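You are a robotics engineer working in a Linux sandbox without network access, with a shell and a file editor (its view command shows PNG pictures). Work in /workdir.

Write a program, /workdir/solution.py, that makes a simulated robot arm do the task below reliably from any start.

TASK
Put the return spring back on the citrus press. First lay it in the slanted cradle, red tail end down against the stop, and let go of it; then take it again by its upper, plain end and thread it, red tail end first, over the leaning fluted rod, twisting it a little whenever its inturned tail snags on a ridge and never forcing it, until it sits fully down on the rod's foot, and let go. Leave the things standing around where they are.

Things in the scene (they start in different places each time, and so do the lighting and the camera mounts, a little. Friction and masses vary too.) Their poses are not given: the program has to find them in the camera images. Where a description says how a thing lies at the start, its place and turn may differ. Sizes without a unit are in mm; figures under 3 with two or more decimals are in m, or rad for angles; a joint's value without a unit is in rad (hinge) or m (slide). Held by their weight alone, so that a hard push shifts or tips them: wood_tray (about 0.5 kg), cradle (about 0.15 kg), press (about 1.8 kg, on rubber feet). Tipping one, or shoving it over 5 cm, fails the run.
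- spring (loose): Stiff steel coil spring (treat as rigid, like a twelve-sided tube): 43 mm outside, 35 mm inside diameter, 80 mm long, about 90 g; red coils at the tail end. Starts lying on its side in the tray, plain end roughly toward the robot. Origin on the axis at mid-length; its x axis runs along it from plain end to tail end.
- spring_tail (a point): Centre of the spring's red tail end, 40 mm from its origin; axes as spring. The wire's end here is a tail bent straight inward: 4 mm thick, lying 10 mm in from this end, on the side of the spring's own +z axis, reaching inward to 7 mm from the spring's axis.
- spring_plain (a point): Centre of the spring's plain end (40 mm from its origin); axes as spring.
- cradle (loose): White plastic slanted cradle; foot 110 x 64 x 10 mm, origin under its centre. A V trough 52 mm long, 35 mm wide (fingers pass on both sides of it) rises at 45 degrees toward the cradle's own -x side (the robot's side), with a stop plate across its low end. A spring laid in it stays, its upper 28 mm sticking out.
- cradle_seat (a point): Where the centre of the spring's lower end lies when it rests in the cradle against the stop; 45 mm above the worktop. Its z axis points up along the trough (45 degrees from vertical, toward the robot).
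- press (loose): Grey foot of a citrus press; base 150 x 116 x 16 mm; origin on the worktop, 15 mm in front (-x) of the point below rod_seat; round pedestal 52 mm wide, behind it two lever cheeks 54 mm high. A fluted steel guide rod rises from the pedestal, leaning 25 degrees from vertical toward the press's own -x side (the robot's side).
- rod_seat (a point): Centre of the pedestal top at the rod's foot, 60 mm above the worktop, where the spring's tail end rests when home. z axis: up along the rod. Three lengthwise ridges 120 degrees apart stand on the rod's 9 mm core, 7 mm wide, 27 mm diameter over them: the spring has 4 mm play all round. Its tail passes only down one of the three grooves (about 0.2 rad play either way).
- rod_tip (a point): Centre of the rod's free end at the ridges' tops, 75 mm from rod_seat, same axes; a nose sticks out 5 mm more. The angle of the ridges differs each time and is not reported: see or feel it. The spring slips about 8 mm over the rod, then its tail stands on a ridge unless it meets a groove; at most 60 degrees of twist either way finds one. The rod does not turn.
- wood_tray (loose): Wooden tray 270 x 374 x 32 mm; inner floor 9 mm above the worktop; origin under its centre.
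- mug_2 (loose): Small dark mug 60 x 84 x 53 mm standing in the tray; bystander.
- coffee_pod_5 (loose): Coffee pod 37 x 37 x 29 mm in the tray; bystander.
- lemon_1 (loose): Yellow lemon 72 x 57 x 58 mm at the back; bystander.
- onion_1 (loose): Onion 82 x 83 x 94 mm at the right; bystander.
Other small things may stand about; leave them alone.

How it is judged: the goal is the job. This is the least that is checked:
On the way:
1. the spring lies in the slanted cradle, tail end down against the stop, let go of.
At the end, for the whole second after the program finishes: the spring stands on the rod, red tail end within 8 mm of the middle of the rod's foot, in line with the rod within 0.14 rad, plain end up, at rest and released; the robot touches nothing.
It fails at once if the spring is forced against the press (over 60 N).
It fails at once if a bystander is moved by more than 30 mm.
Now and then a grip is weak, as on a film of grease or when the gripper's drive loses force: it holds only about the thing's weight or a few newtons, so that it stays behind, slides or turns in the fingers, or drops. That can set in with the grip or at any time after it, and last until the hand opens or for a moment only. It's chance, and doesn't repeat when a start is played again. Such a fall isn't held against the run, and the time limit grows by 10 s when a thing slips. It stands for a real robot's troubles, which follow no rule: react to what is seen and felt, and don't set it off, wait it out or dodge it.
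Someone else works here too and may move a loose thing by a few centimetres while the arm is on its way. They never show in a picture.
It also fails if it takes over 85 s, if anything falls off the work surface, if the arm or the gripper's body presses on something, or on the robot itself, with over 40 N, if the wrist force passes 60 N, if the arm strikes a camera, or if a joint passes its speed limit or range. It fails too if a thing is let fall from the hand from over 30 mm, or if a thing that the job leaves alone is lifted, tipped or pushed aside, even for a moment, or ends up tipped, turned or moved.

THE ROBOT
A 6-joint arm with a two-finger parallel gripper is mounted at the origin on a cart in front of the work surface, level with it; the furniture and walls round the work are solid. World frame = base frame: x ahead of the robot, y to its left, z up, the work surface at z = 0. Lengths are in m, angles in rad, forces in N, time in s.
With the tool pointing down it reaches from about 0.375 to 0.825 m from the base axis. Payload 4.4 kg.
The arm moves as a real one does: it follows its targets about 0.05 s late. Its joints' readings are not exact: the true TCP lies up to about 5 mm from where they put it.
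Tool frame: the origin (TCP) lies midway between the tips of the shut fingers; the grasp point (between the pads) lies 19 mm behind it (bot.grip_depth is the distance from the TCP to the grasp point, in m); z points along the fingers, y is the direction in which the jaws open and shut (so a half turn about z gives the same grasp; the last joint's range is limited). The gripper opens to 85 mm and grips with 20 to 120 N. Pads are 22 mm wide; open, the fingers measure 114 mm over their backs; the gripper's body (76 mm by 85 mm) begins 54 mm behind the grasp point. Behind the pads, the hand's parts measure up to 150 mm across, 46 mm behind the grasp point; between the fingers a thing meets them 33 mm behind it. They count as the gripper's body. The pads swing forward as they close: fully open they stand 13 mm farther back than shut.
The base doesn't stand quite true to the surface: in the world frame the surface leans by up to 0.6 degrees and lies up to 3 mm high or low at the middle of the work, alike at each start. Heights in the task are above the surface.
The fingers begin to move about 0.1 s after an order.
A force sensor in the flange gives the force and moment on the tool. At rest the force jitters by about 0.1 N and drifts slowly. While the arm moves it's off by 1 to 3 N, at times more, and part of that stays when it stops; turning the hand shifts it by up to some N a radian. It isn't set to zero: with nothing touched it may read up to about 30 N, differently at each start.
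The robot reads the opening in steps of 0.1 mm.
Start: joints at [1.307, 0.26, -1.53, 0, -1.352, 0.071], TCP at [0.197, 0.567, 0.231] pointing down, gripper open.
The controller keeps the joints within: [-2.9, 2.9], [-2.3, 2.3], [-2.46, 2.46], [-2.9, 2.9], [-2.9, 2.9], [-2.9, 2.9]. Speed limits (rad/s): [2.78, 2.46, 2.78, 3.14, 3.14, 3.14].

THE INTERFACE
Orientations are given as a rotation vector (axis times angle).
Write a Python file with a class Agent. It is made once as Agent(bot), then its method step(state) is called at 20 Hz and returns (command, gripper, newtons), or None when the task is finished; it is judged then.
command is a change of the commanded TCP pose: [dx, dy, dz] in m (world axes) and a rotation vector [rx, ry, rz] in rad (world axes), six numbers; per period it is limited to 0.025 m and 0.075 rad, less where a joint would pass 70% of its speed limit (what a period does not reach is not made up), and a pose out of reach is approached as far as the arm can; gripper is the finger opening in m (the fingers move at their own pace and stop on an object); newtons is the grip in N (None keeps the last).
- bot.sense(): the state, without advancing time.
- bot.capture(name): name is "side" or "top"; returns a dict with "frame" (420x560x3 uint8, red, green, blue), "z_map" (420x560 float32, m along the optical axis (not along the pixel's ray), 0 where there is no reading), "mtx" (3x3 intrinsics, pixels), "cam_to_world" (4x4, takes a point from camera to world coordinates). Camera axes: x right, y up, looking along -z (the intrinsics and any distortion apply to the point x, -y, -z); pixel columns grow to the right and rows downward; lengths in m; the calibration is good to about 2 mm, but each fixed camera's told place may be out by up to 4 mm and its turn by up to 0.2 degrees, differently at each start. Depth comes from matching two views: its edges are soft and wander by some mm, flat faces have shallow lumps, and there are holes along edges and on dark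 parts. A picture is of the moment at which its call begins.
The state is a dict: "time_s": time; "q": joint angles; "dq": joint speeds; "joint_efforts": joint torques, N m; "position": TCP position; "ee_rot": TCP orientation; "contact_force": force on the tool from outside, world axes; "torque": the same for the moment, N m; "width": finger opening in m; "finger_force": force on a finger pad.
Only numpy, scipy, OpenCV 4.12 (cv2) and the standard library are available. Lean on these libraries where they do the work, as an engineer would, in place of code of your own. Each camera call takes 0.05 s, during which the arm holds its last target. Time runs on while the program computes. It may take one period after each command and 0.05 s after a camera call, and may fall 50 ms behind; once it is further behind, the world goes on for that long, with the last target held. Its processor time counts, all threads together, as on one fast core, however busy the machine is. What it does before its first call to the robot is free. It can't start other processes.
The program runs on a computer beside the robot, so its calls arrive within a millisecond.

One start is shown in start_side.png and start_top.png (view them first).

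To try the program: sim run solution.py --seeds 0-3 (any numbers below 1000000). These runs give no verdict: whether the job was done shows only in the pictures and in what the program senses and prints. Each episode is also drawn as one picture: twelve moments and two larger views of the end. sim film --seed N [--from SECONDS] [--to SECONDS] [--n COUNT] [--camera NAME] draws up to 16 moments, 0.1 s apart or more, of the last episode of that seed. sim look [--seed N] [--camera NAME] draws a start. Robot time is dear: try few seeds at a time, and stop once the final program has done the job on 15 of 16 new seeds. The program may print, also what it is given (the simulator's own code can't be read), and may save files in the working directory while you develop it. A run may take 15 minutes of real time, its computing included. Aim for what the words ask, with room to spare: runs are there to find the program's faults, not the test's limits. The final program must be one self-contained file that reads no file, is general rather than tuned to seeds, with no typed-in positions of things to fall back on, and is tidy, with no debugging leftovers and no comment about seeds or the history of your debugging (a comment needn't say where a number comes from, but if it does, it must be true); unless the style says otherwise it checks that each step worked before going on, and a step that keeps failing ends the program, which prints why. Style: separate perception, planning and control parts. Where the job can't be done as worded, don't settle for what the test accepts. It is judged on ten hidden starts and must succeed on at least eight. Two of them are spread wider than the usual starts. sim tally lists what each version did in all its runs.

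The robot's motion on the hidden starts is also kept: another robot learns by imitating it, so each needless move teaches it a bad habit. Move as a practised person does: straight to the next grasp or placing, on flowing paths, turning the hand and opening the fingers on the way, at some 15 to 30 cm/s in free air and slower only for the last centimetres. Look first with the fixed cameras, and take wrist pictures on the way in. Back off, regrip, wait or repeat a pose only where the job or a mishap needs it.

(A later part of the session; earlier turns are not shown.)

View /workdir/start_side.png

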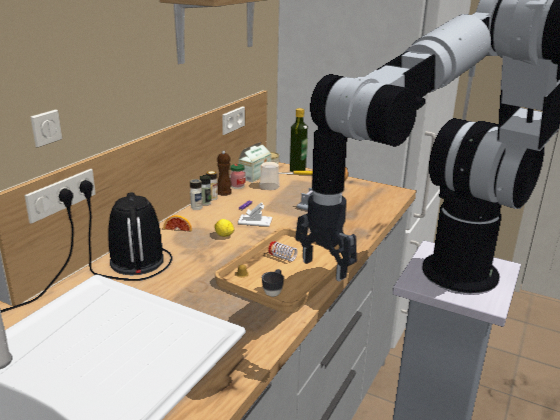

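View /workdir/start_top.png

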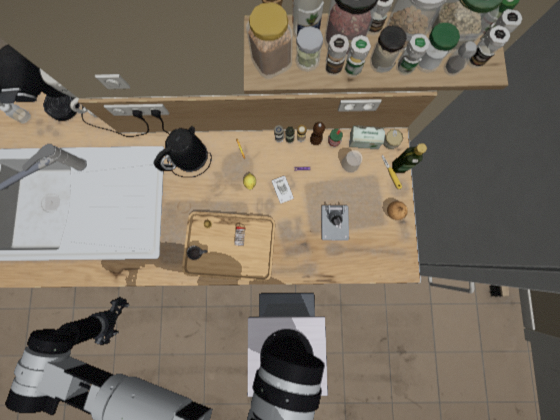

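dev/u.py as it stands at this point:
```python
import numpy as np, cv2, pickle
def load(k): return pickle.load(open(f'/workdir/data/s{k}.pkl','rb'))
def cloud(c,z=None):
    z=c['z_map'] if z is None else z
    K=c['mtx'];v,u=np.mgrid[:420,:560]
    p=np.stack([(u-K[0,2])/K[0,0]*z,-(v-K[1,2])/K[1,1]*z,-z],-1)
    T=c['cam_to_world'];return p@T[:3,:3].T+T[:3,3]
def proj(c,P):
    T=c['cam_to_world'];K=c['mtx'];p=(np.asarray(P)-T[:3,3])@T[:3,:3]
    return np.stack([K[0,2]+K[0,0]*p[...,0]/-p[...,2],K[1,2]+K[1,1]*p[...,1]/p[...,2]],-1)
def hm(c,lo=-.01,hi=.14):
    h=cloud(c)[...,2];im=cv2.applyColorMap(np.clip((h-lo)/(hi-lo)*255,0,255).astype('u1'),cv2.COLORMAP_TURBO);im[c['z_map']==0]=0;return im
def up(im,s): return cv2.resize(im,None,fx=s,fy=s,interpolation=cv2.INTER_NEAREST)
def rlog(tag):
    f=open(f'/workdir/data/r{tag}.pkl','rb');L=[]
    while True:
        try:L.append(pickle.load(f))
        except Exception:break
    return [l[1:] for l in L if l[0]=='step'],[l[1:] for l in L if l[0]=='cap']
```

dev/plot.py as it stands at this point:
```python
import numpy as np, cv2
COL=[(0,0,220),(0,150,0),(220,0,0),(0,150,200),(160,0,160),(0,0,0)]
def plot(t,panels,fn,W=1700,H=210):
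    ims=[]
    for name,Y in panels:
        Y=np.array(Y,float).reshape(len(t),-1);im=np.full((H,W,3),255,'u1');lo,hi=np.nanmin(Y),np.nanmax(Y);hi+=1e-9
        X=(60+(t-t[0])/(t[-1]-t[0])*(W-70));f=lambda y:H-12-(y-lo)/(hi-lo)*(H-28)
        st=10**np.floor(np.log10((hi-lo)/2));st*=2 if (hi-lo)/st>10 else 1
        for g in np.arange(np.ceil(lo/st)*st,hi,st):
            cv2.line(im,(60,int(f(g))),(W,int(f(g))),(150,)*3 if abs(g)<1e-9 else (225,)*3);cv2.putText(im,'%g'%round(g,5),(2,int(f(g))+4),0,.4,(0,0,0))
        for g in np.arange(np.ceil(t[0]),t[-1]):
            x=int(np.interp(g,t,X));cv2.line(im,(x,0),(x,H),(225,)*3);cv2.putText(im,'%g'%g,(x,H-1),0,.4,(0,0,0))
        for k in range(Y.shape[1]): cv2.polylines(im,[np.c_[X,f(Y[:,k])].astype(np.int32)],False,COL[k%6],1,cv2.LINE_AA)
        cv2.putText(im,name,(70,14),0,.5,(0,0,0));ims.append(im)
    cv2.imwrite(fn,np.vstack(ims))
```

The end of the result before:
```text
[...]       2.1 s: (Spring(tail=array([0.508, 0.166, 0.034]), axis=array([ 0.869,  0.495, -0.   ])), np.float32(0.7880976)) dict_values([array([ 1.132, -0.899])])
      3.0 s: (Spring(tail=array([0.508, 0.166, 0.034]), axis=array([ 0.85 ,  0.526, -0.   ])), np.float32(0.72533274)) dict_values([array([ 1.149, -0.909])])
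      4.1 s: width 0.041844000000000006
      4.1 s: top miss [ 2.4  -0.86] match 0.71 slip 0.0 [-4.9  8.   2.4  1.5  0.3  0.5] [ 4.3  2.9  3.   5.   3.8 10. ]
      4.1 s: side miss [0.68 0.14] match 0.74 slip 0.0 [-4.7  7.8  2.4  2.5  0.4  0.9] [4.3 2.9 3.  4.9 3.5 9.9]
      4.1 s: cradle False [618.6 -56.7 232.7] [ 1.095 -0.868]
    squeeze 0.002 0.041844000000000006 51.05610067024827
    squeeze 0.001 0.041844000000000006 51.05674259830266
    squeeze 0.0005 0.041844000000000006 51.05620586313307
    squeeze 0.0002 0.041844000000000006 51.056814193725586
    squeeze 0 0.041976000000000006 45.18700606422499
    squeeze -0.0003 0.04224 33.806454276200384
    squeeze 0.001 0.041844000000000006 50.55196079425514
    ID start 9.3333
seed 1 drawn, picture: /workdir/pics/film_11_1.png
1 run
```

```bash
cd /workdir/dev; cat > js2.py <<'E'
from u import *
from P import forward
from scipy.spatial.transform import Rotation as R
from plot import plot
def joints(tag):
    log,caps=rlog(tag)
    t=np.array([l[0]['time_s'] for l in log]);Q=np.array([l[0]['q'] for l in log]);dq=np.array([l[0]['dq'] for l in log]);E=np.array([l[0]['joint_efforts'] for l in log])
    def ik2(p,M,q):
        for i in range(4):
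            a,B,J=forward(q);q=q+np.linalg.solve(J,np.r_[p-a,R.from_matrix(M@B.T).as_rotvec()])
        return q
    C=np.array([ik2(*l[3],l[0]['q']) for l in log])
    return t,Q,dq,E,C
if __name__=='__main__':
    t,Q,dq,E,C=joints('012155');C=np.vstack([C[:1],C[:-1]])
    m=t>9
    t,Q,dq,E,C=[a[m] for a in(t,Q,dq,E,C)]
    v=np.vstack([np.zeros(6),np.diff(C,axis=0)])/.05
    e=(C-Q-.04*v)*1e3
    plot(t,[('v',v[:,[0,5]]),('dq',dq[:,:5]),('err-lag 1,2,3 mrad',e[:,:3]),('err 456',e[:,3:]),('eff1',E[:,0]),('eff2',E[:,1]),('eff3',E[:,2]),('eff456',E[:,3:])],'../a.png')
    np.set_printoptions(precision=2,suppress=True,linewidth=200)
    for i in list(range(5,34))+list(range(158,190)): print('%.2f'%t[i],(C-Q)[i,:5]*1e3,E[i,:5],dq[i,:5]*1e3)
E
python3 js2.py
```

View /workdir/a.png

```text
9.28 [-0.37  0.73  0.1  -0.11 -0.07] [ 20.53 -48.23  11.62  -7.51  -5.92] [ 0.58 -0.58 -1.92 -0.27 -1.94]
9.33 [-0.35  0.71  0.14 -0.1  -0.05] [ 20.54 -48.92  11.01  -7.49  -5.94] [ 0.35 -0.76 -1.37 -0.08 -1.39]
9.38 [1.39 1.53 1.5  1.49 1.48] [ 30.09 -41.69  17.48  -6.14  -4.76] [ 9.24 -1.41 -1.21  0.65 -0.15]
9.43 [0.5  1.52 1.5  1.51 1.48] [ 19.8  -41.16  19.8   -4.89  -3.65] [21.14  0.51 -0.04 -1.14 -0.75]
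9.48 [-0.39  1.53  1.51  1.49  1.5 ] [ 16.4  -42.34  20.22  -4.39  -3.2 ] [11.86 -0.34 -0.54  1.22 -0.61]
9.53 [-0.75  1.53  1.5   1.5   1.49] [ 17.83 -42.14  21.42  -3.93  -2.8 ] [ 3.38 -0.73  0.79  0.73 -0.7 ]
9.58 [-0.78  1.53  1.51  1.51  1.51] [ 18.61 -41.67  22.78  -3.46  -2.41] [-0.08 -0.73  0.14  0.53 -0.38]
9.63 [-0.77  1.51  1.51  1.5   1.49] [ 18.08 -41.13  24.2   -2.99  -2.01] [-0.03  0.75  0.59  0.42  0.96]
9.68 [-3.79 -1.47 -1.5  -1.49 -1.51] [ -5.42 -70.6   11.46  -5.12  -3.94] [ 0.06 -1.84  0.63 -0.11  0.01]
9.73 [-3.77 -1.13 -1.5  -1.5  -1.5 ] [ -8.95 -65.1    7.92  -7.03  -5.77] [ -0.11 -11.72   0.73   0.55  -0.35]
9.78 [-3.8  -0.54 -1.51 -1.49 -1.5 ] [ -7.8  -56.53   8.64  -7.49  -6.3 ] [  0.58 -12.3   -1.55  -0.04  -1.74]
9.83 [-3.77  0.02 -1.51 -1.5  -1.52] [-10.71 -54.94   7.62  -7.93  -6.75] [-0.73 -9.35 -0.18  1.35 -1.15]
9.88 [-3.77  0.36 -1.49 -1.49 -1.51] [-14.48 -55.09   6.2   -8.34  -7.2 ] [-0.58 -6.72  0.05 -0.91 -0.59]
9.93 [-3.77  0.62 -1.5  -1.49 -0.99] [-18.43 -55.78   4.69  -8.79  -6.01] [ -0.39  -2.2    0.35  -0.41 -34.18]
9.98 [-0.78  3.67  1.5   1.49  2.78] [  0.61 -28.01  17.33  -6.61  -3.63] [ 0.39 -0.69 -0.56 -0.28  0.39]
10.03 [-0.78  3.71  1.5   1.49  2.77] [ -0.34 -24.03  20.79  -4.67  -1.46] [-0.55  0.43  0.3  -1.6  -0.04]
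10.08 [-0.77  3.69  1.51  1.52  2.76] [ -5.97 -26.57  19.99  -4.18  -0.62] [-0.26 -0.07  0.59 -0.66 -1.32]
10.13 [-0.78  3.69  1.51  1.52  2.78] [ -7.55 -23.96  20.92  -3.71   0.15] [-0.42  1.59 -0.26 -0.82  0.3 ]
10.18 [-0.78  3.69  1.51  1.5   2.77] [ -8.26 -20.22  22.24  -3.24   0.91] [-0.04 -0.11  0.36  1.21 -0.93]
10.23 [-0.77  3.69  1.51  1.5   2.78] [ -8.79 -16.28  23.65  -2.78   1.67] [ 0.7  -0.51 -1.69 -0.01  0.55]
10.28 [-2.27  2.19  0.01 -0.01  1.26] [-20.79 -27.4   17.98  -3.6    1.27] [-0.04 -0.06 -0.56 -1.44 -0.47]
10.33 [-2.27  2.18  0.01 -0.    1.29] [-22.8  -25.78  16.92  -4.31   0.91] [ 0.5  -0.27 -0.04  0.41  1.43]
10.38 [-2.27  2.18  0.01  0.01  1.28] [-22.48 -20.9   17.98  -4.31   1.21] [-0.72  0.08 -0.48 -0.45  0.4 ]
10.43 [-2.28  2.19  0.    0.01  1.28] [-24.16 -18.59  18.2   -4.3    1.55] [ 0.24  0.49  1.21 -1.02  0.44]
10.48 [-2.27  2.19  0.01  0.    1.29] [-26.   -16.83  18.22  -4.27   1.87] [-0.48  1.25 -1.21 -0.07  1.66]
10.53 [-1.98  2.19  0.02  0.    1.28] [-22.43 -15.19  18.23  -4.26   2.22] [-10.57   0.52   0.1   -0.98  -0.71]
10.58 [-0.79  2.95  0.77  0.76  2.04] [-16.91  -5.99  21.72  -3.59   3.15] [-5.4  -0.36 -0.11  0.98 -0.26]
10.63 [0.03 3.69 1.51 1.51 2.78] [-14.29   4.37  26.4   -2.34   4.64] [-1.41  0.09 -0.71  0.1  -0.68]
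10.68 [0.79 4.44 2.25 2.25 3.53] [-9.48 14.31 31.3  -0.84  6.36] [ 0.44 -0.84 -0.17 -0.41  1.25]
16.93 [2.03 6.02 3.29 0.71 0.49] [10.15 19.03 43.34 -5.03 -4.35] [-0.47 12.04  0.2   1.16  0.04]
16.98 [2.04 5.28 3.3  0.74 0.5 ] [12.98 16.21 46.47 -4.81 -4.23] [ 1.33 16.69  0.22  0.29 -1.4 ]
17.03 [2.05 4.3  3.3  0.73 0.51] [15.81 11.88 49.65 -4.57 -4.12] [-1.3  23.38  0.42 -1.37  0.73]
17.08 [3.54 4.67 4.79 2.23 2.01] [28.36 19.79 59.82 -3.05 -2.84] [ 3.3  25.16 -1.66 -0.39 -0.43]
17.13 [2.89 3.26 4.8  2.22 2.  ] [20.3   7.26 62.3  -2.1  -1.89] [15.04 29.49  0.7  -0.4  -0.19]
17.18 [2.25 1.92 4.81 2.21 1.98] [17.47 -2.37 61.26 -2.08 -1.8 ] [ 8.69 21.85  0.   -0.13 -1.22]
17.23 [2.   1.03 4.78 2.22 1.99] [18.77 -3.64 61.02 -2.12 -1.77] [ 2.19 12.62  0.82 -0.22 -0.18]
17.28 [1.95 0.68 4.8  2.23 2.  ] [19.78 -1.1  60.92 -2.16 -1.78] [-0.72  4.44  0.56  0.29  1.05]
17.33 [1.96 0.65 4.79 2.21 1.98] [19.87  0.79 60.89 -2.2  -1.77] [-0.12 -0.57  0.48  0.55 -1.  ]
17.38 [-1.03 -2.36  1.81 -0.78 -0.99] [ -2.79 -29.15  46.96  -4.77  -4.02] [-0.75  1.58  0.01  0.09 -0.38]
17.43 [-1.03 -2.36  1.79 -0.78 -0.98] [ -3.68 -31.07  43.69  -6.63  -5.77] [ 1.15  0.15 -0.28  0.82 -0.57]
17.48 [-1.03 -2.36  1.8  -0.79 -1.  ] [  1.28 -24.98  45.63  -6.81  -5.93] [ 0.03  0.21 -0.67  0.49  0.99]
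17.53 [-1.04 -2.35  1.8  -0.79 -1.  ] [  2.42 -23.66  46.03  -6.86  -5.96] [-1.27  1.13  1.26 -0.97  0.68]
17.58 [-1.05 -2.36  1.79 -0.8  -1.  ] [  2.73 -23.41  46.11  -6.92  -5.95] [ 0.61  0.49 -0.14 -0.7  -0.78]
17.63 [-1.04 -2.37  1.79 -0.78 -1.01] [  2.89 -23.35  46.11  -6.95  -5.95] [-0.83  0.63  0.17  0.18 -1.38]
17.68 [1.96 0.64 4.8  2.23 2.  ] [25.72  6.56 60.02 -4.47 -3.67] [-0.96  0.38  1.03  1.77 -1.14]
17.73 [1.58 0.64 4.79 2.21 1.99] [19.14  8.48 63.24 -2.7  -1.93] [11.34  0.21  1.83 -1.53  0.25]
17.78 [1.24 0.65 4.81 2.22 2.01] [16.88  2.37 61.28 -2.62 -1.76] [ 1.08 -1.23  0.16  0.32 -1.3 ]
17.83 [1.23 0.64 4.8  2.22 2.  ] [16.86  1.07 60.84 -2.62 -1.75] [-0.11  0.08  1.08 -0.51 -0.54]
17.88 [1.23 0.64 4.8  2.23 2.  ] [16.76  0.82 60.73 -2.69 -1.74] [-0.46 -0.21  1.14 -0.92  0.71]
17.93 [1.23 0.64 4.8  2.22 2.  ] [16.83  0.78 60.71 -2.73 -1.74] [ 0.72  0.62 -1.52 -0.48 -0.47]
17.98 [-0.26 -0.86  3.29  0.72  0.5 ] [  5.54 -14.16  53.74  -4.03  -2.87] [-0.38  0.14  0.32  0.07  1.59]
18.03 [-0.27 -0.86  3.3   0.71  0.52] [  5.16 -15.08  52.14  -4.99  -3.76] [-0.14  1.87  0.1  -0.29 -0.23]
18.08 [-0.28 -0.86  3.29  0.73  0.49] [  7.67 -12.02  53.11  -5.08  -3.84] [-0.35 -0.62  0.75  0.2   0.42]
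18.13 [-0.28 -0.86  3.29  0.71  0.49] [  8.3  -11.33  53.35  -5.15  -3.86] [ 0.22 -0.24 -0.33  1.35  0.11]
18.18 [-0.26 -0.86  3.29  0.71  0.49] [  8.49 -11.14  53.38  -5.19  -3.86] [-1.16 -0.52  1.47  0.4  -0.24]
18.23 [-0.26 -0.85  3.3   0.72  0.51] [  8.61 -11.1   53.43  -5.22  -3.86] [ 0.56 -0.8   1.1  -0.5  -1.84]
18.28 [ 0.49 -0.11  4.04  1.47  1.24] [14.56 -5.48 58.73 -4.57 -3.2 ] [ 0.11  0.53  0.3  -0.52 -0.65]
18.33 [1.23 0.65 4.79 2.2  1.98] [21.15  0.49 65.65 -3.3  -2.  ] [-0.1  -1.16 -0.55 -0.6   0.69]
18.38 [1.98 1.4  5.56 2.97 2.75] [25.76  6.86 69.28 -2.16 -0.96] [-0.07  1.04  0.79 -0.36  0.37]
18.43 [2.48 2.14 5.89 3.73 3.48] [24.01 12.94 67.41 -0.99  0.1 ] [10.54 -0.34 13.09 -0.55  0.1 ]
18.48 [2.58 2.87 5.72 4.48 4.25] [22.04 17.28 64.87  0.18  1.17] [15.81  2.48 21.1  -0.03  0.41]
```

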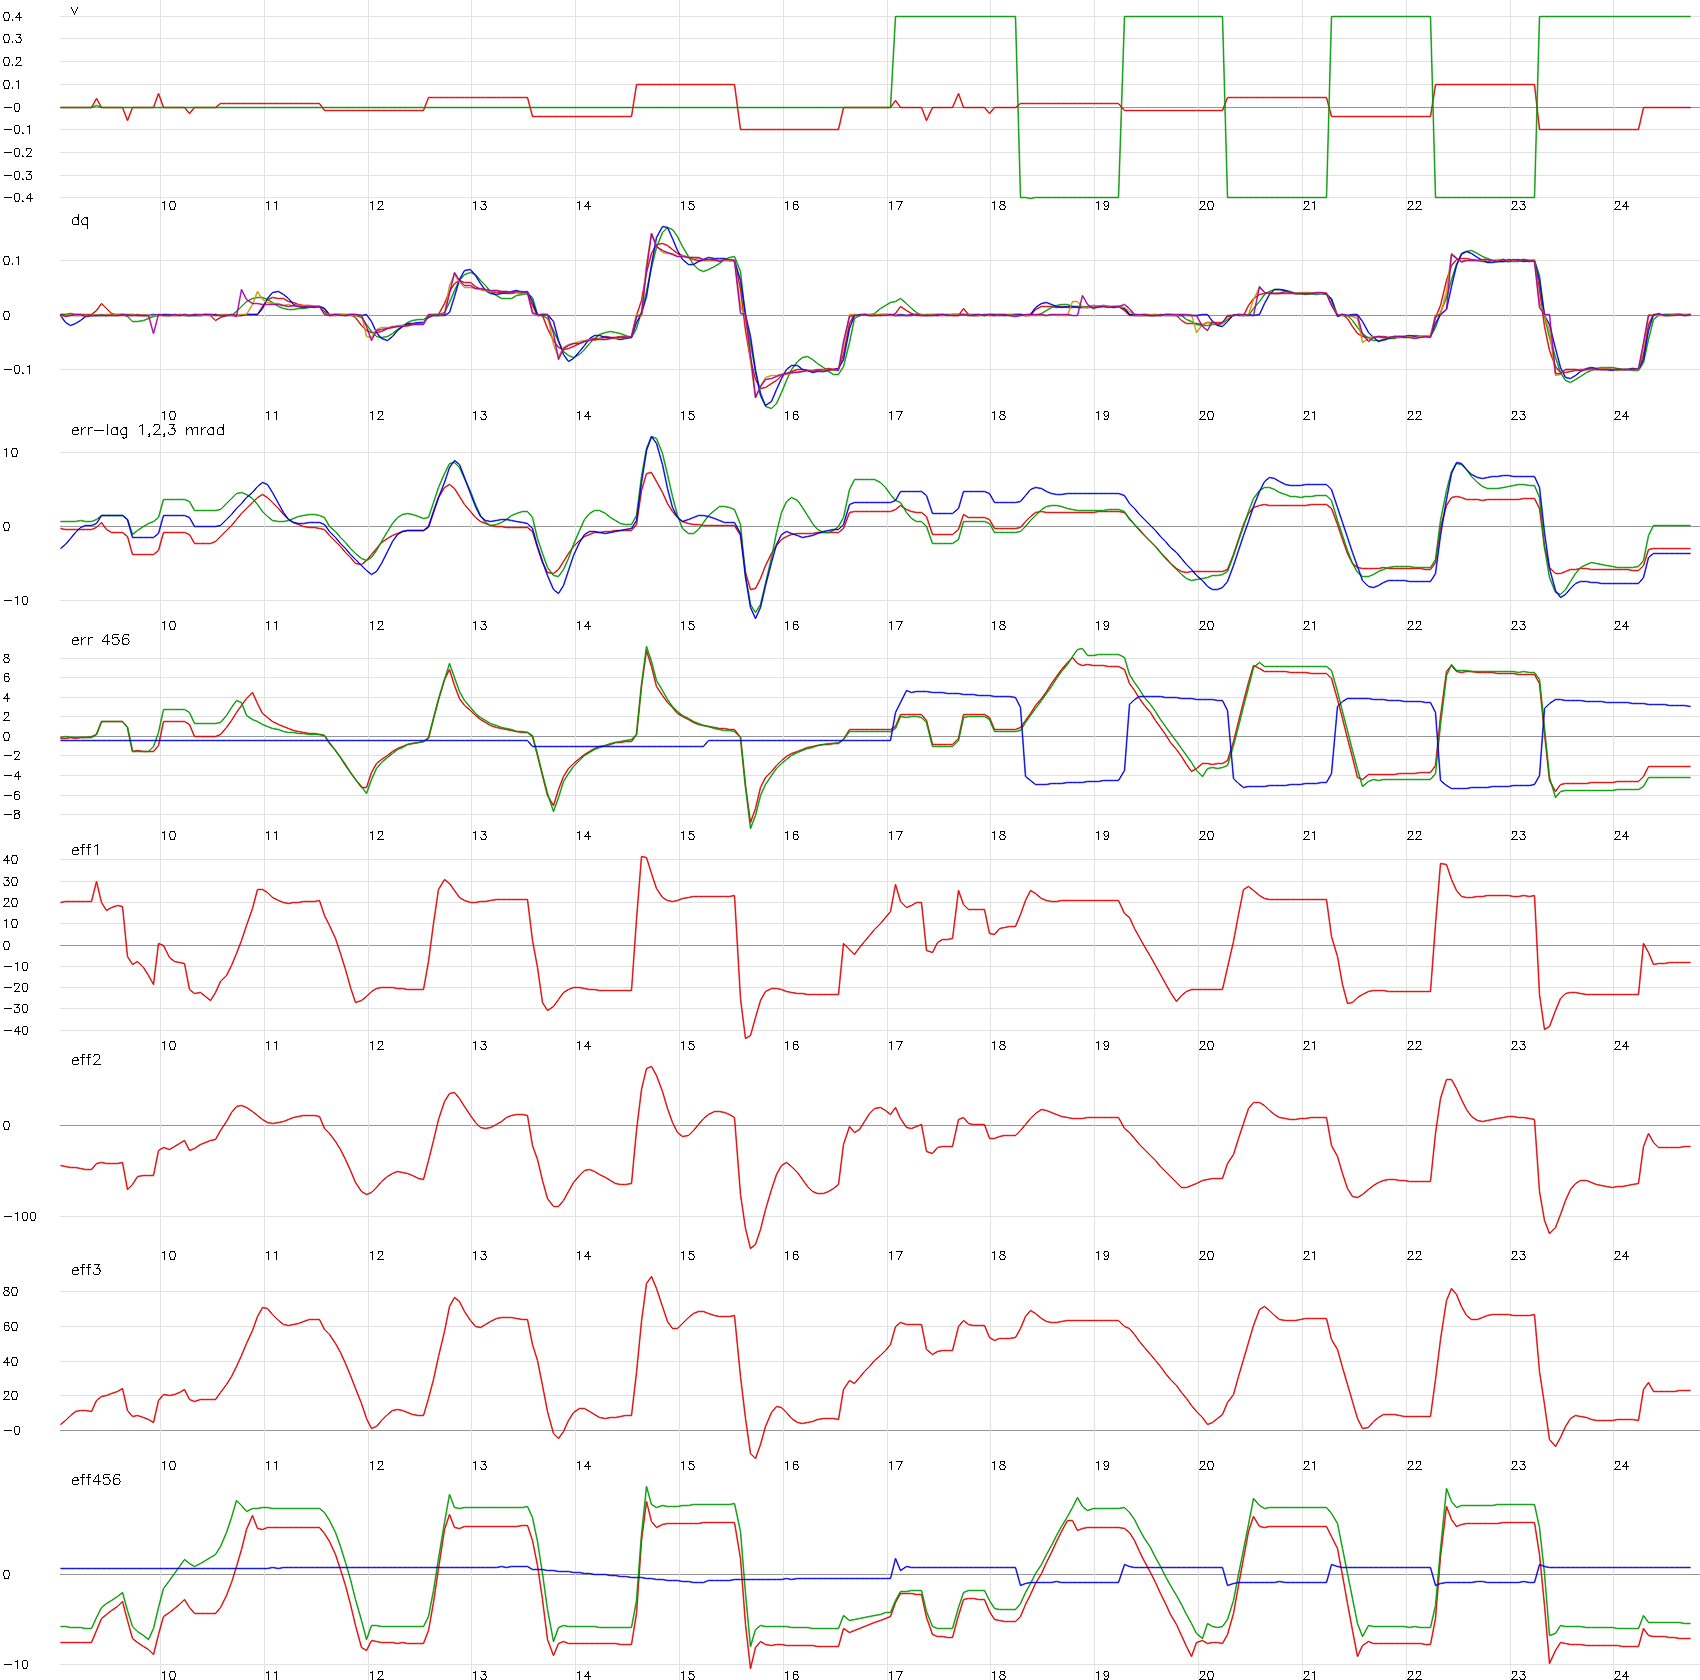

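```bash
cd /workdir/dev; cat > js3.py <<'E'
from u import *
from js2 import joints
from scipy.optimize import least_squares
np.set_printoptions(precision=3,suppress=True,linewidth=200)
log,caps=pickle.load(open('../data/kin.pkl','rb'))
for i in list(range(224,238))+list(range(266,282)):
    s=log[i][0];print('%.2f %.2f'%(s['time_s'],s['dq'][5]),(s['joint_efforts']-log[i-1][0]['joint_efforts'])[2:4]/.05)
t,Q,dq,E,C=joints('012155');m=t>9.3;t,Q,dq,E,C=[a[m] for a in(t,Q,dq,E,C)]
def sim(x,n=25):
    Kp,Kd,J,f,fs,b,I=x[:42].reshape(7,6).copy();tau,dl=x[42:];h=.05/n
    q=Q[0].copy();v=np.zeros(6);qt=C[0].copy();out=[];ef=[];prev=C[0]
    U=np.array([np.interp(np.arange(len(t)*n)*h-dl,np.arange(len(t)+1)*.05,np.r_[C[0,j],C[:,j]]) for j in range(6)]).T
    T=I*0
    for k in range(len(t)):
        out.append(q.copy());ef.append(T);on=k==0 or abs(C[k]-C[k-1]).max()<.015
        for i in range(n):
            vt=(U[k*n+i]-qt)/tau;qt=qt+vt*h
            I=I+on*4*Kp*(qt-q)*h;T=Kp*(qt-q)+Kd*(vt-v)+I
            F=(f+fs*np.exp(-abs(v)/.01))*h/J;w=v+h*(T-b*v)/J;v=np.sign(w)*np.maximum(abs(w)-F,0);q=q+v*h
    return np.array(out),np.array(ef)
Kp=np.array([4700,8100,4900,1550,1400,200.]);f=np.array([21,34,28,6.6,6.7,.8]);J=np.array([10,40,20,.6,.6,.1])
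x0=np.r_[Kp,Kp*.06,J,f,f*.2,f*1.,f*[1,-.6,-.9,-1,-1,1],.015,.005]
def res(x):
    q,e=sim(x);d=(e-E);d-=d.mean(0);return np.r_[((q-Q)*1e3).ravel(),(d/Kp*1e3*.5).ravel()]
r=least_squares(res,x0,x_scale=np.abs(x0),diff_step=.01,max_nfev=10,loss='soft_l1')
print(r.x[:42].reshape(7,6),r.x[42:],((sim(r.x)[0]-Q)*1e3).std(0));np.save('servo.npy',r.x)
E
time python3 js3.py
```

```text
11.50 0.00 [33.459  0.095]
11.55 0.00 [33.066 -0.268]
11.60 -0.00 [33.794  0.034]
11.65 -0.00 [33.013 -0.107]
11.70 0.00 [33.522 -0.127]
11.85 -0.00 [100.457  -0.015]
11.90 -0.01 [33.524  0.123]
11.95 -0.20 [33.163 -0.031]
12.00 -0.22 [33.212  0.346]
12.05 -0.30 [33.323  0.678]
12.10 -0.34 [8.382 0.626]
12.15 -0.41 [-0.434  0.999]
12.20 -0.46 [-0.228  1.179]
12.25 -0.52 [-0.424  1.235]
13.70 -0.73 [3.407 0.947]
13.75 -0.69 [3.433 0.956]
13.80 -0.65 [3.386 0.727]
13.85 -0.61 [2.557 0.665]
13.90 -0.56 [2.899 1.119]
13.95 -0.51 [2.203 0.18 ]
14.00 -0.46 [2.481 0.752]
14.05 -0.40 [1.972 0.041]
14.10 -0.34 [1.499 0.266]
14.15 -0.28 [18.078  5.223]
14.20 -0.22 [51.192 12.895]
14.25 -0.14 [51.474 13.856]
14.30 -0.07 [51.403 13.112]
14.35 -0.02 [50.739 13.28 ]
14.40 -0.00 [-10.822  13.532]
14.45 -0.00 [-62.674  13.17 ]
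[[5725.745 8281.387 4746.695 1477.513 1415.322  547.233]
 [ 456.499  728.132  256.441   41.713   34.199    7.532]
 [  24.788   56.005   22.778    1.758    1.508    0.06 ]
 [  20.26    36.943   25.16     6.696    6.739    1.4  ]
 [   0.288  -13.899    1.451    0.245    0.974   -0.29 ]
 [  21.867   55.404   48.536   -1.909   -1.365   -1.459]
 [  19.783  -31.686  -30.045   -5.201   -7.455    0.325]] [0.026 0.023] [0.4   0.983 0.682 0.581 0.916 0.426]

real	0m54.111s
user	0m57.167s
sys	0m0.079s
```

```bash
cd /workdir/dev; cat > ss.py <<'E'
from P import *
from plot import plot
import sys
X=np.load('servo.npy');Kp,Kd,Jm,f,fs,b,_=X[:42].reshape(7,6).copy()
Kp=np.array([4700,8100,4900,1550,1400,400.]);f=np.array([21,34,28,6.6,6.7,1.5]);fs=f*.15;b=np.array([22,55,40,4,4,.3]);tau,dl=X[42:]
def ikq(p,r,q):
    for i in range(30):
        a,B,J=forward(q);d=np.linalg.solve(J,np.r_[p-a,cv2.Rodrigues(r@B.T)[0].ravel()]);q=q+d*min(1,.3/abs(d).max())
    return q
K=np.array([4.4,4.2,5.7,4.3,4.8,4.0])*1e-3
def run(slant,tip,kick=.85,eps=.0006,gp=.35,cancel=1,w=.5,F0=6,ga=.03e-3,vfree=.008,kc=60e3,show=False,seed=0,fr=1,groove=.6):
    rng=np.random.default_rng(seed)
    ax=direction(0,np.radians(65));fr0=Spring(tip,ax).frame();r0=fr0@turn([0,1,0],np.radians(slant)-np.pi/2)@DOWN
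    loc=r0.T@ax*.065+[0,0,-.0187]
    tw=-.8;R=lambda t:turn(ax,t)@r0
    q=ikq(tip-.02*ax-R(tw)@loc,R(tw),np.array([0,.2,-1.9,0,-1,0]));v=np.zeros(6);qt=q.copy();u=q.copy();I=f*rng.uniform(-.7,.7,6);sg=np.zeros(6);up=u.copy();upp=u.copy()
    L=[];F=0;snag=None;rate=0;Rd=R(tw);hist=[u.copy()]*2;vax=0;pend=np.zeros(6);twp=tw
    for k in range(130):
        p,r,J=forward(q);tail=p+r@loc;d=(tail-tip)@ax;Fm=F+rng.normal()*.4
        if snag is None and Fm>2.5:snag=d
        want=0 if snag is None or d>snag+.0015 else (w if Fm>1.5 else .5*w)
        rate+=np.clip(want-rate,-.25,.1)
        vmax=.03 if d<.002 or (snag and d>snag+.004) else vfree
        vax=vmax*.05 if Fm<1.5 else np.clip(ga*(F0-Fm),-.001,1)
        lat=across(tip-tail,ax);er=cv2.Rodrigues(R(twp)@r.T)[0].ravel()
        om=rate*.05*ax+gp*er;vt=vax*ax+gp*lat
        twp=tw;tw+=rate*.05
        dq=np.linalg.solve(J,np.r_[vt-np.cross(om,r@loc),om])
        ns=np.clip(sg+dq/eps,-1,1)
        e=.5*(hist[-1]+hist[-2])-q
        u=u+dq+kick*K*(ns-sg)-cancel*(abs(v).max()<.3)*4*.05*(hist[-2]-q+.2*(hist[-1]-hist[-2]));sg=ns
        hist.append(u.copy());n=50;h=.05/n;Fx=0
        Jt=ax@(J[:3]-np.cross(r@loc,J[3:].T).T);q0=q.copy()
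        for i in range(n):
            if i%10==0:
                p_,r_,_=forward(q);d0=(p_+r_@loc-tip)@ax;q0=q.copy();twr=twp
            s=(i*h-dl)/.05;U=hist[-2]+s*(hist[-1]-hist[-2] if s>0 else hist[-2]-hist[-3])
            vt=(U-qt)/tau;qt=qt+vt*h;I=I+(abs(v).max()<.3)*4*Kp*(qt-q)*h
            dd=d0+Jt@(q-q0);F=max(0,kc*(dd-.008)) if twp<groove else 0
            T=Kp*(qt-q)+Kd*(vt-v)+I-Jt*F;ww=v+h*(T-b*v)/Jm;v=np.sign(ww)*np.maximum(abs(ww)-fr*(f+fs*np.exp(-abs(v)/.01))*h/Jm,0);q=q+v*h;Fx=max(Fx,F)
        L.append([Fx,d*1e3,tw,*(lat@fr0[:,1:]*1e3),*sg[:5]])
        if d>.03:break
    L=np.array(L)
    if show: plot(np.arange(len(L))*.05,[('F',L[:,0]),('d',np.clip(L[:,1],4,12)),('tw',L[:,2]),('lat',L[:,3:5]),('sg',L[:,5:])],'../a.png')
    m=L[:,1]>0
    return L[:,0].max(),np.linalg.norm(L[m,3:5],axis=1).max(),len(L)*.05,L[-1,2]-groove
if __name__=='__main__':
  np.set_printoptions(precision=2,suppress=True)
  cases=[(15,[.5,-.2,.13]),(26,[.5,-.05,.13]),(22,[.62,-.35,.13]),(12,[.62,-.15,.13])]
  for kw in [dict(kick=0,cancel=0),dict(),dict(kick=.6),dict(cancel=0),dict(eps=.0012),dict(eps=.0003),dict(gp=.2),dict(gp=.5),dict(ga=.015e-3),dict(w=.35),dict(vfree=.005),dict(kc=20e3)]:
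    o=np.array([run(s,np.array(t),seed=i,**kw) for i,(s,t) in enumerate(cases)]);print(kw,*o.T)
  run(22,np.array([.55,-.2,.13]),show=True)
E
time python3 ss.py
```

View /workdir/a.png

```text
{'kick': 0, 'cancel': 0} [63.   59.87 39.19 83.46] [ 7.67 12.82  9.47  6.07] [6.5 6.5 6.5 6.5] [0.14 0.13 0.1  0.18]
{} [37.91 44.01 32.   50.37] [1.93 3.27 3.32 1.83] [6.5 6.5 6.5 6.5] [0.08 0.09 0.1  0.06]
{'kick': 0.6} [38.17 35.89 29.1  34.3 ] [2.09 3.27 2.93 1.79] [6.5 6.5 6.5 6.5] [0.11 0.1  0.1  0.16]
{'cancel': 0} [56.99 65.62 55.86 62.03] [ 5.69 10.41  8.13  6.78] [6.5 6.5 6.5 6.5] [0.07 0.06 0.16 0.1 ]
{'eps': 0.0012} [37.82 44.95 15.3  32.79] [2.01 3.41 1.44 1.98] [6.5 6.5 5.8 6.5] [0.11 0.1  0.09 0.09]
{'eps': 0.0003} [37.01 43.86 28.76 37.94] [2.08 3.32 2.8  1.7 ] [6.5 6.5 6.5 6.5] [0.08 0.09 0.07 0.09]
{'gp': 0.2} [35.91 27.89 27.81 44.36] [1.85 2.49 2.15 1.81] [6.5 6.5 6.5 6.5] [0.06 0.13 0.11 0.16]
{'gp': 0.5} [51.04 50.86 48.54 54.87] [3.91 5.45 5.48 2.02] [6.5 6.5 6.5 6.5] [0.13 0.16 0.14 0.1 ]
{'ga': 1.5e-05} [28.18 51.99 23.97 27.46] [1.75 2.49 1.54 1.51] [5.8  6.35 5.9  5.9 ] [0.12 0.1  0.11 0.12]
{'w': 0.35} [35.02 47.54 29.31 42.5 ] [2.09 2.44 2.08 1.45] [6.5 6.5 6.5 6.5] [-0.19 -0.09 -0.05 -0.16]
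{'vfree': 0.005} [28.84 27.87 18.48 24.08] [1.88 3.71 1.71 1.45] [6.5 6.5 6.5 6.5] [0.09 0.13 0.12 0.12]
{'kc': 20000.0} [26.69 20.55 13.83 22.43] [2.98 3.27 2.1  2.15] [6.5  6.   5.85 6.5 ] [0.12 0.08 0.09 0.11]

real	0m10.469s
user	0m10.985s
sys	0m0.064s
```

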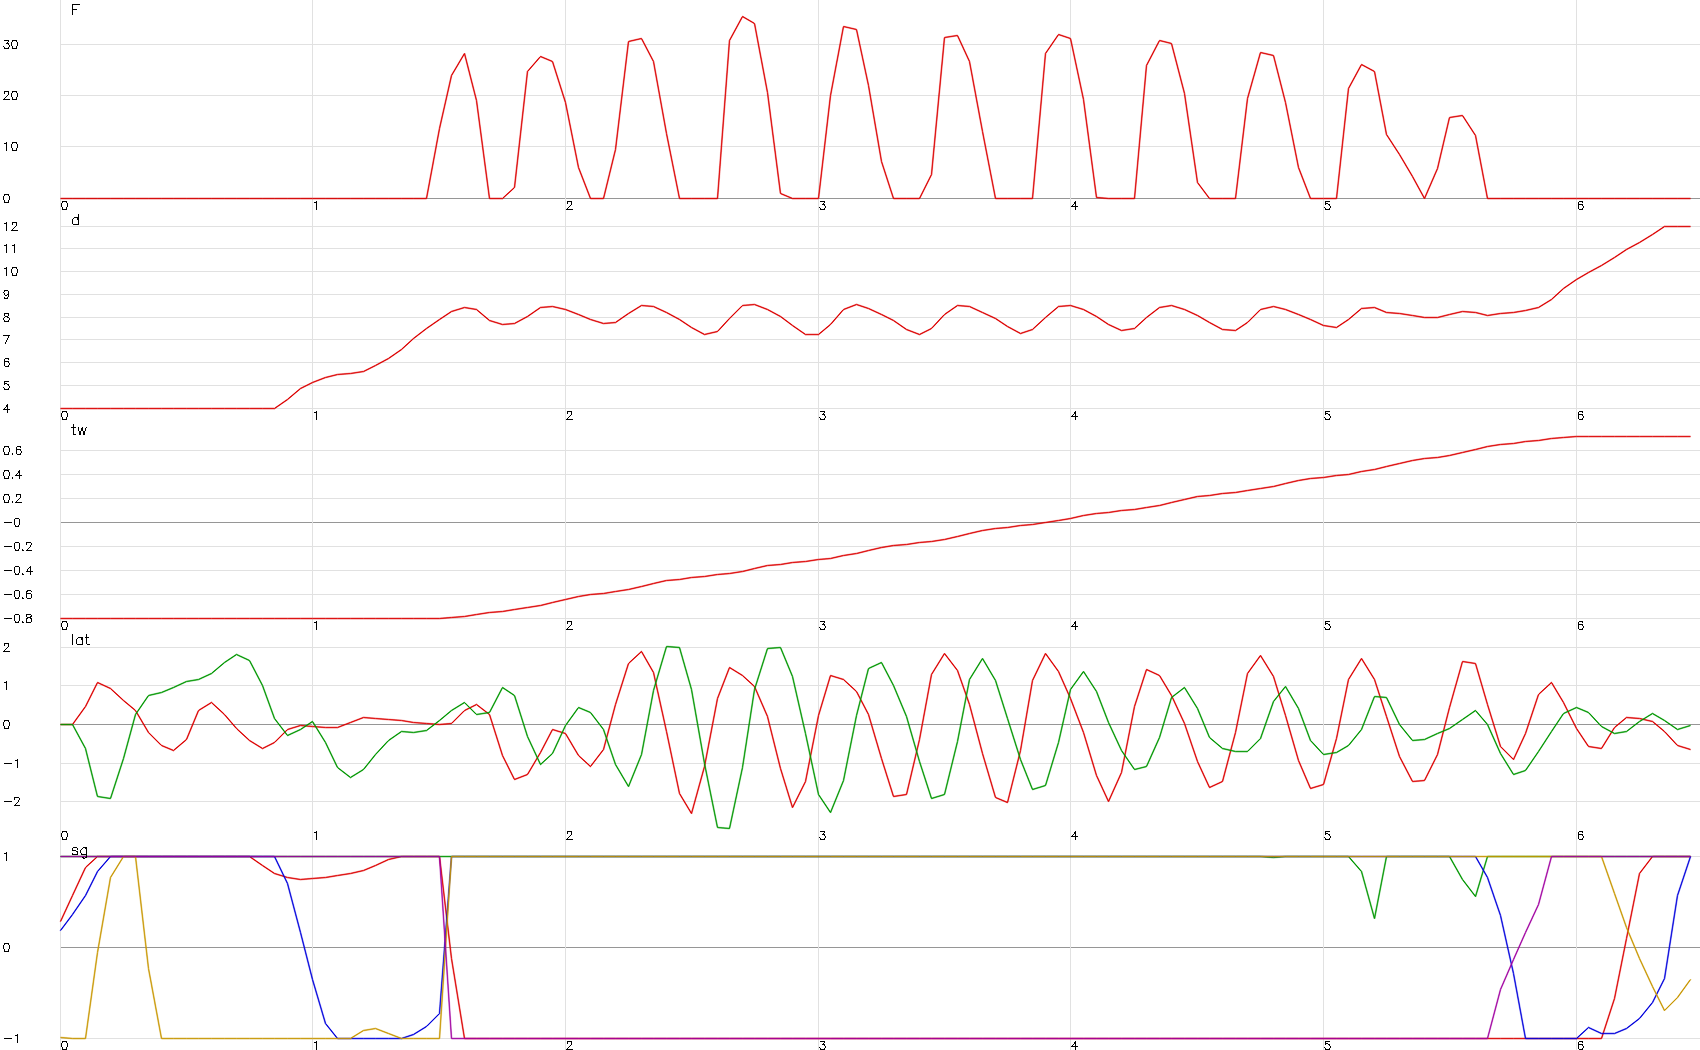

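```bash
cd /workdir/dev; python3 - <<'E'
s=open('ss.py').read()
s=s.replace("groove=.6):","groove=.6,gr=.2,acc=.08,gd=0,vs=.004,lead=0,retreat=.001):")
s=s.replace("(w if Fm>1.5 else .5*w)","w").replace("np.clip(want-rate,-.25,.1)","np.clip(want-rate,-.2,acc)")
s=s.replace("if snag is None and Fm>2.5:snag=d","if Fm>2.5:snag=d").replace("d>snag+.0015","d>snag+.0012")
s=s.replace("vax=vmax*.05 if Fm<1.5 else np.clip(ga*(F0-Fm),-.001,1)","vmax=vs if snag and d<snag+.0012 else vmax\n        vax=(vmax*.05 if Fm<1.5 else np.clip(ga*(F0-Fm),-retreat,1))-gd*(Fm-Fp);Fp=Fm")
s=s.replace("L=[];F=0;","L=[];F=0;Fp=0;").replace("range(130)","range(170)")
s=s.replace("om=rate*.05*ax+gp*er","om=rate*.05*ax+gr*across(er,ax)").replace("twp=tw;tw+=rate*.05","tw=twp=Rotation.from_matrix(r@r0.T).as_rotvec()@ax")
s=s.replace("lat=across(tip-tail,ax)","lat=across(tip-tail,ax);latv=across(J[:3]@v+np.cross(J[3:]@v,r@loc),ax)").replace("vt=vax*ax+gp*lat","vt=vax*ax+gp*(lat-lead*latv)")
s=s.replace("if d>.03:break","if d>.02:break")
s=s[:s.index("if __name__")]+'''
cases=[(15,[.5,-.2,.13],60e3,1),(26,[.5,-.05,.13],60e3,1.1),(22,[.62,-.35,.13],30e3,.9),(12,[.62,-.15,.13],100e3,1),(18,[.55,-.25,.13],40e3,1),(24,[.6,-.1,.13],80e3,1)]
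def ev(kw):
    o=np.array([run(s,np.array(t),seed=i,kc=kc,fr=fr,groove=.3+.1*i,**kw) for i,(s,t,kc,fr) in enumerate(cases)])
    return o[:,0].mean()+.5*o[:,0].max()+5*o[:,1].mean()+2*o[:,2].mean()+60*np.abs(o[:,3]-.18).mean(),o
if __name__=='__main__':
  from multiprocessing import Pool
  np.set_printoptions(precision=2,suppress=True,linewidth=200)
  best=dict(kick=.75,eps=.001,gp=.2,gr=.15,cancel=1,w=.5,F0=6,ga=.015e-3,gd=.005e-3,vfree=.006,vs=.004,acc=.08,lead=.03);bs,o=ev(best);print(bs,*o.T)
  rng=np.random.default_rng(0)
  with Pool(4) as P:
    for it in range(22):
        c=[{k:v*np.exp(rng.normal()*.3*(rng.random()<.5)) if k!='cancel' else v for k,v in best.items()} for i in range(16)]
        for kw,(sc,o) in zip(c,P.map(ev,c)):
            if sc<bs:bs,best,bo=sc,kw,o
  print(bs,{k:float('%.3g'%v) for k,v in best.items()},*bo.T)
  run(22,np.array([.55,-.2,.13]),show=True,**best)
'''
open('ss.py','w').write(s)
E
time OMP_NUM_THREADS=1 python3 ss.py
```

View /workdir/a.png

```text
66.16517328927675 [22.36 24.13 12.36 28.95 22.88 25.93] [1.67 2.17 1.92 1.52 2.16 1.68] [5.75 5.95 5.95 6.15 6.65 6.7 ] [0.25 0.4  0.26 0.28 0.34 0.29]
50.833372315956495 {'kick': 0.862, 'eps': 0.00143, 'gp': 0.149, 'gr': 0.384, 'cancel': 1.0, 'w': 0.297, 'F0': 3.46, 'ga': 1.69e-05, 'gd': 2.5e-06, 'vfree': 0.00231, 'vs': 0.00324, 'acc': 0.0819, 'lead': 0.0813} [11.27 15.52  8.51 14.23 14.43 17.17] [2.57 1.99 1.5  1.77 1.47 2.13] [8.5 8.5 8.5 8.5 8.5 8.5] [0.16 0.18 0.16 0.19 0.17 0.03]

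real	2m37.360s
user	10m2.960s
sys	0m0.152s
```

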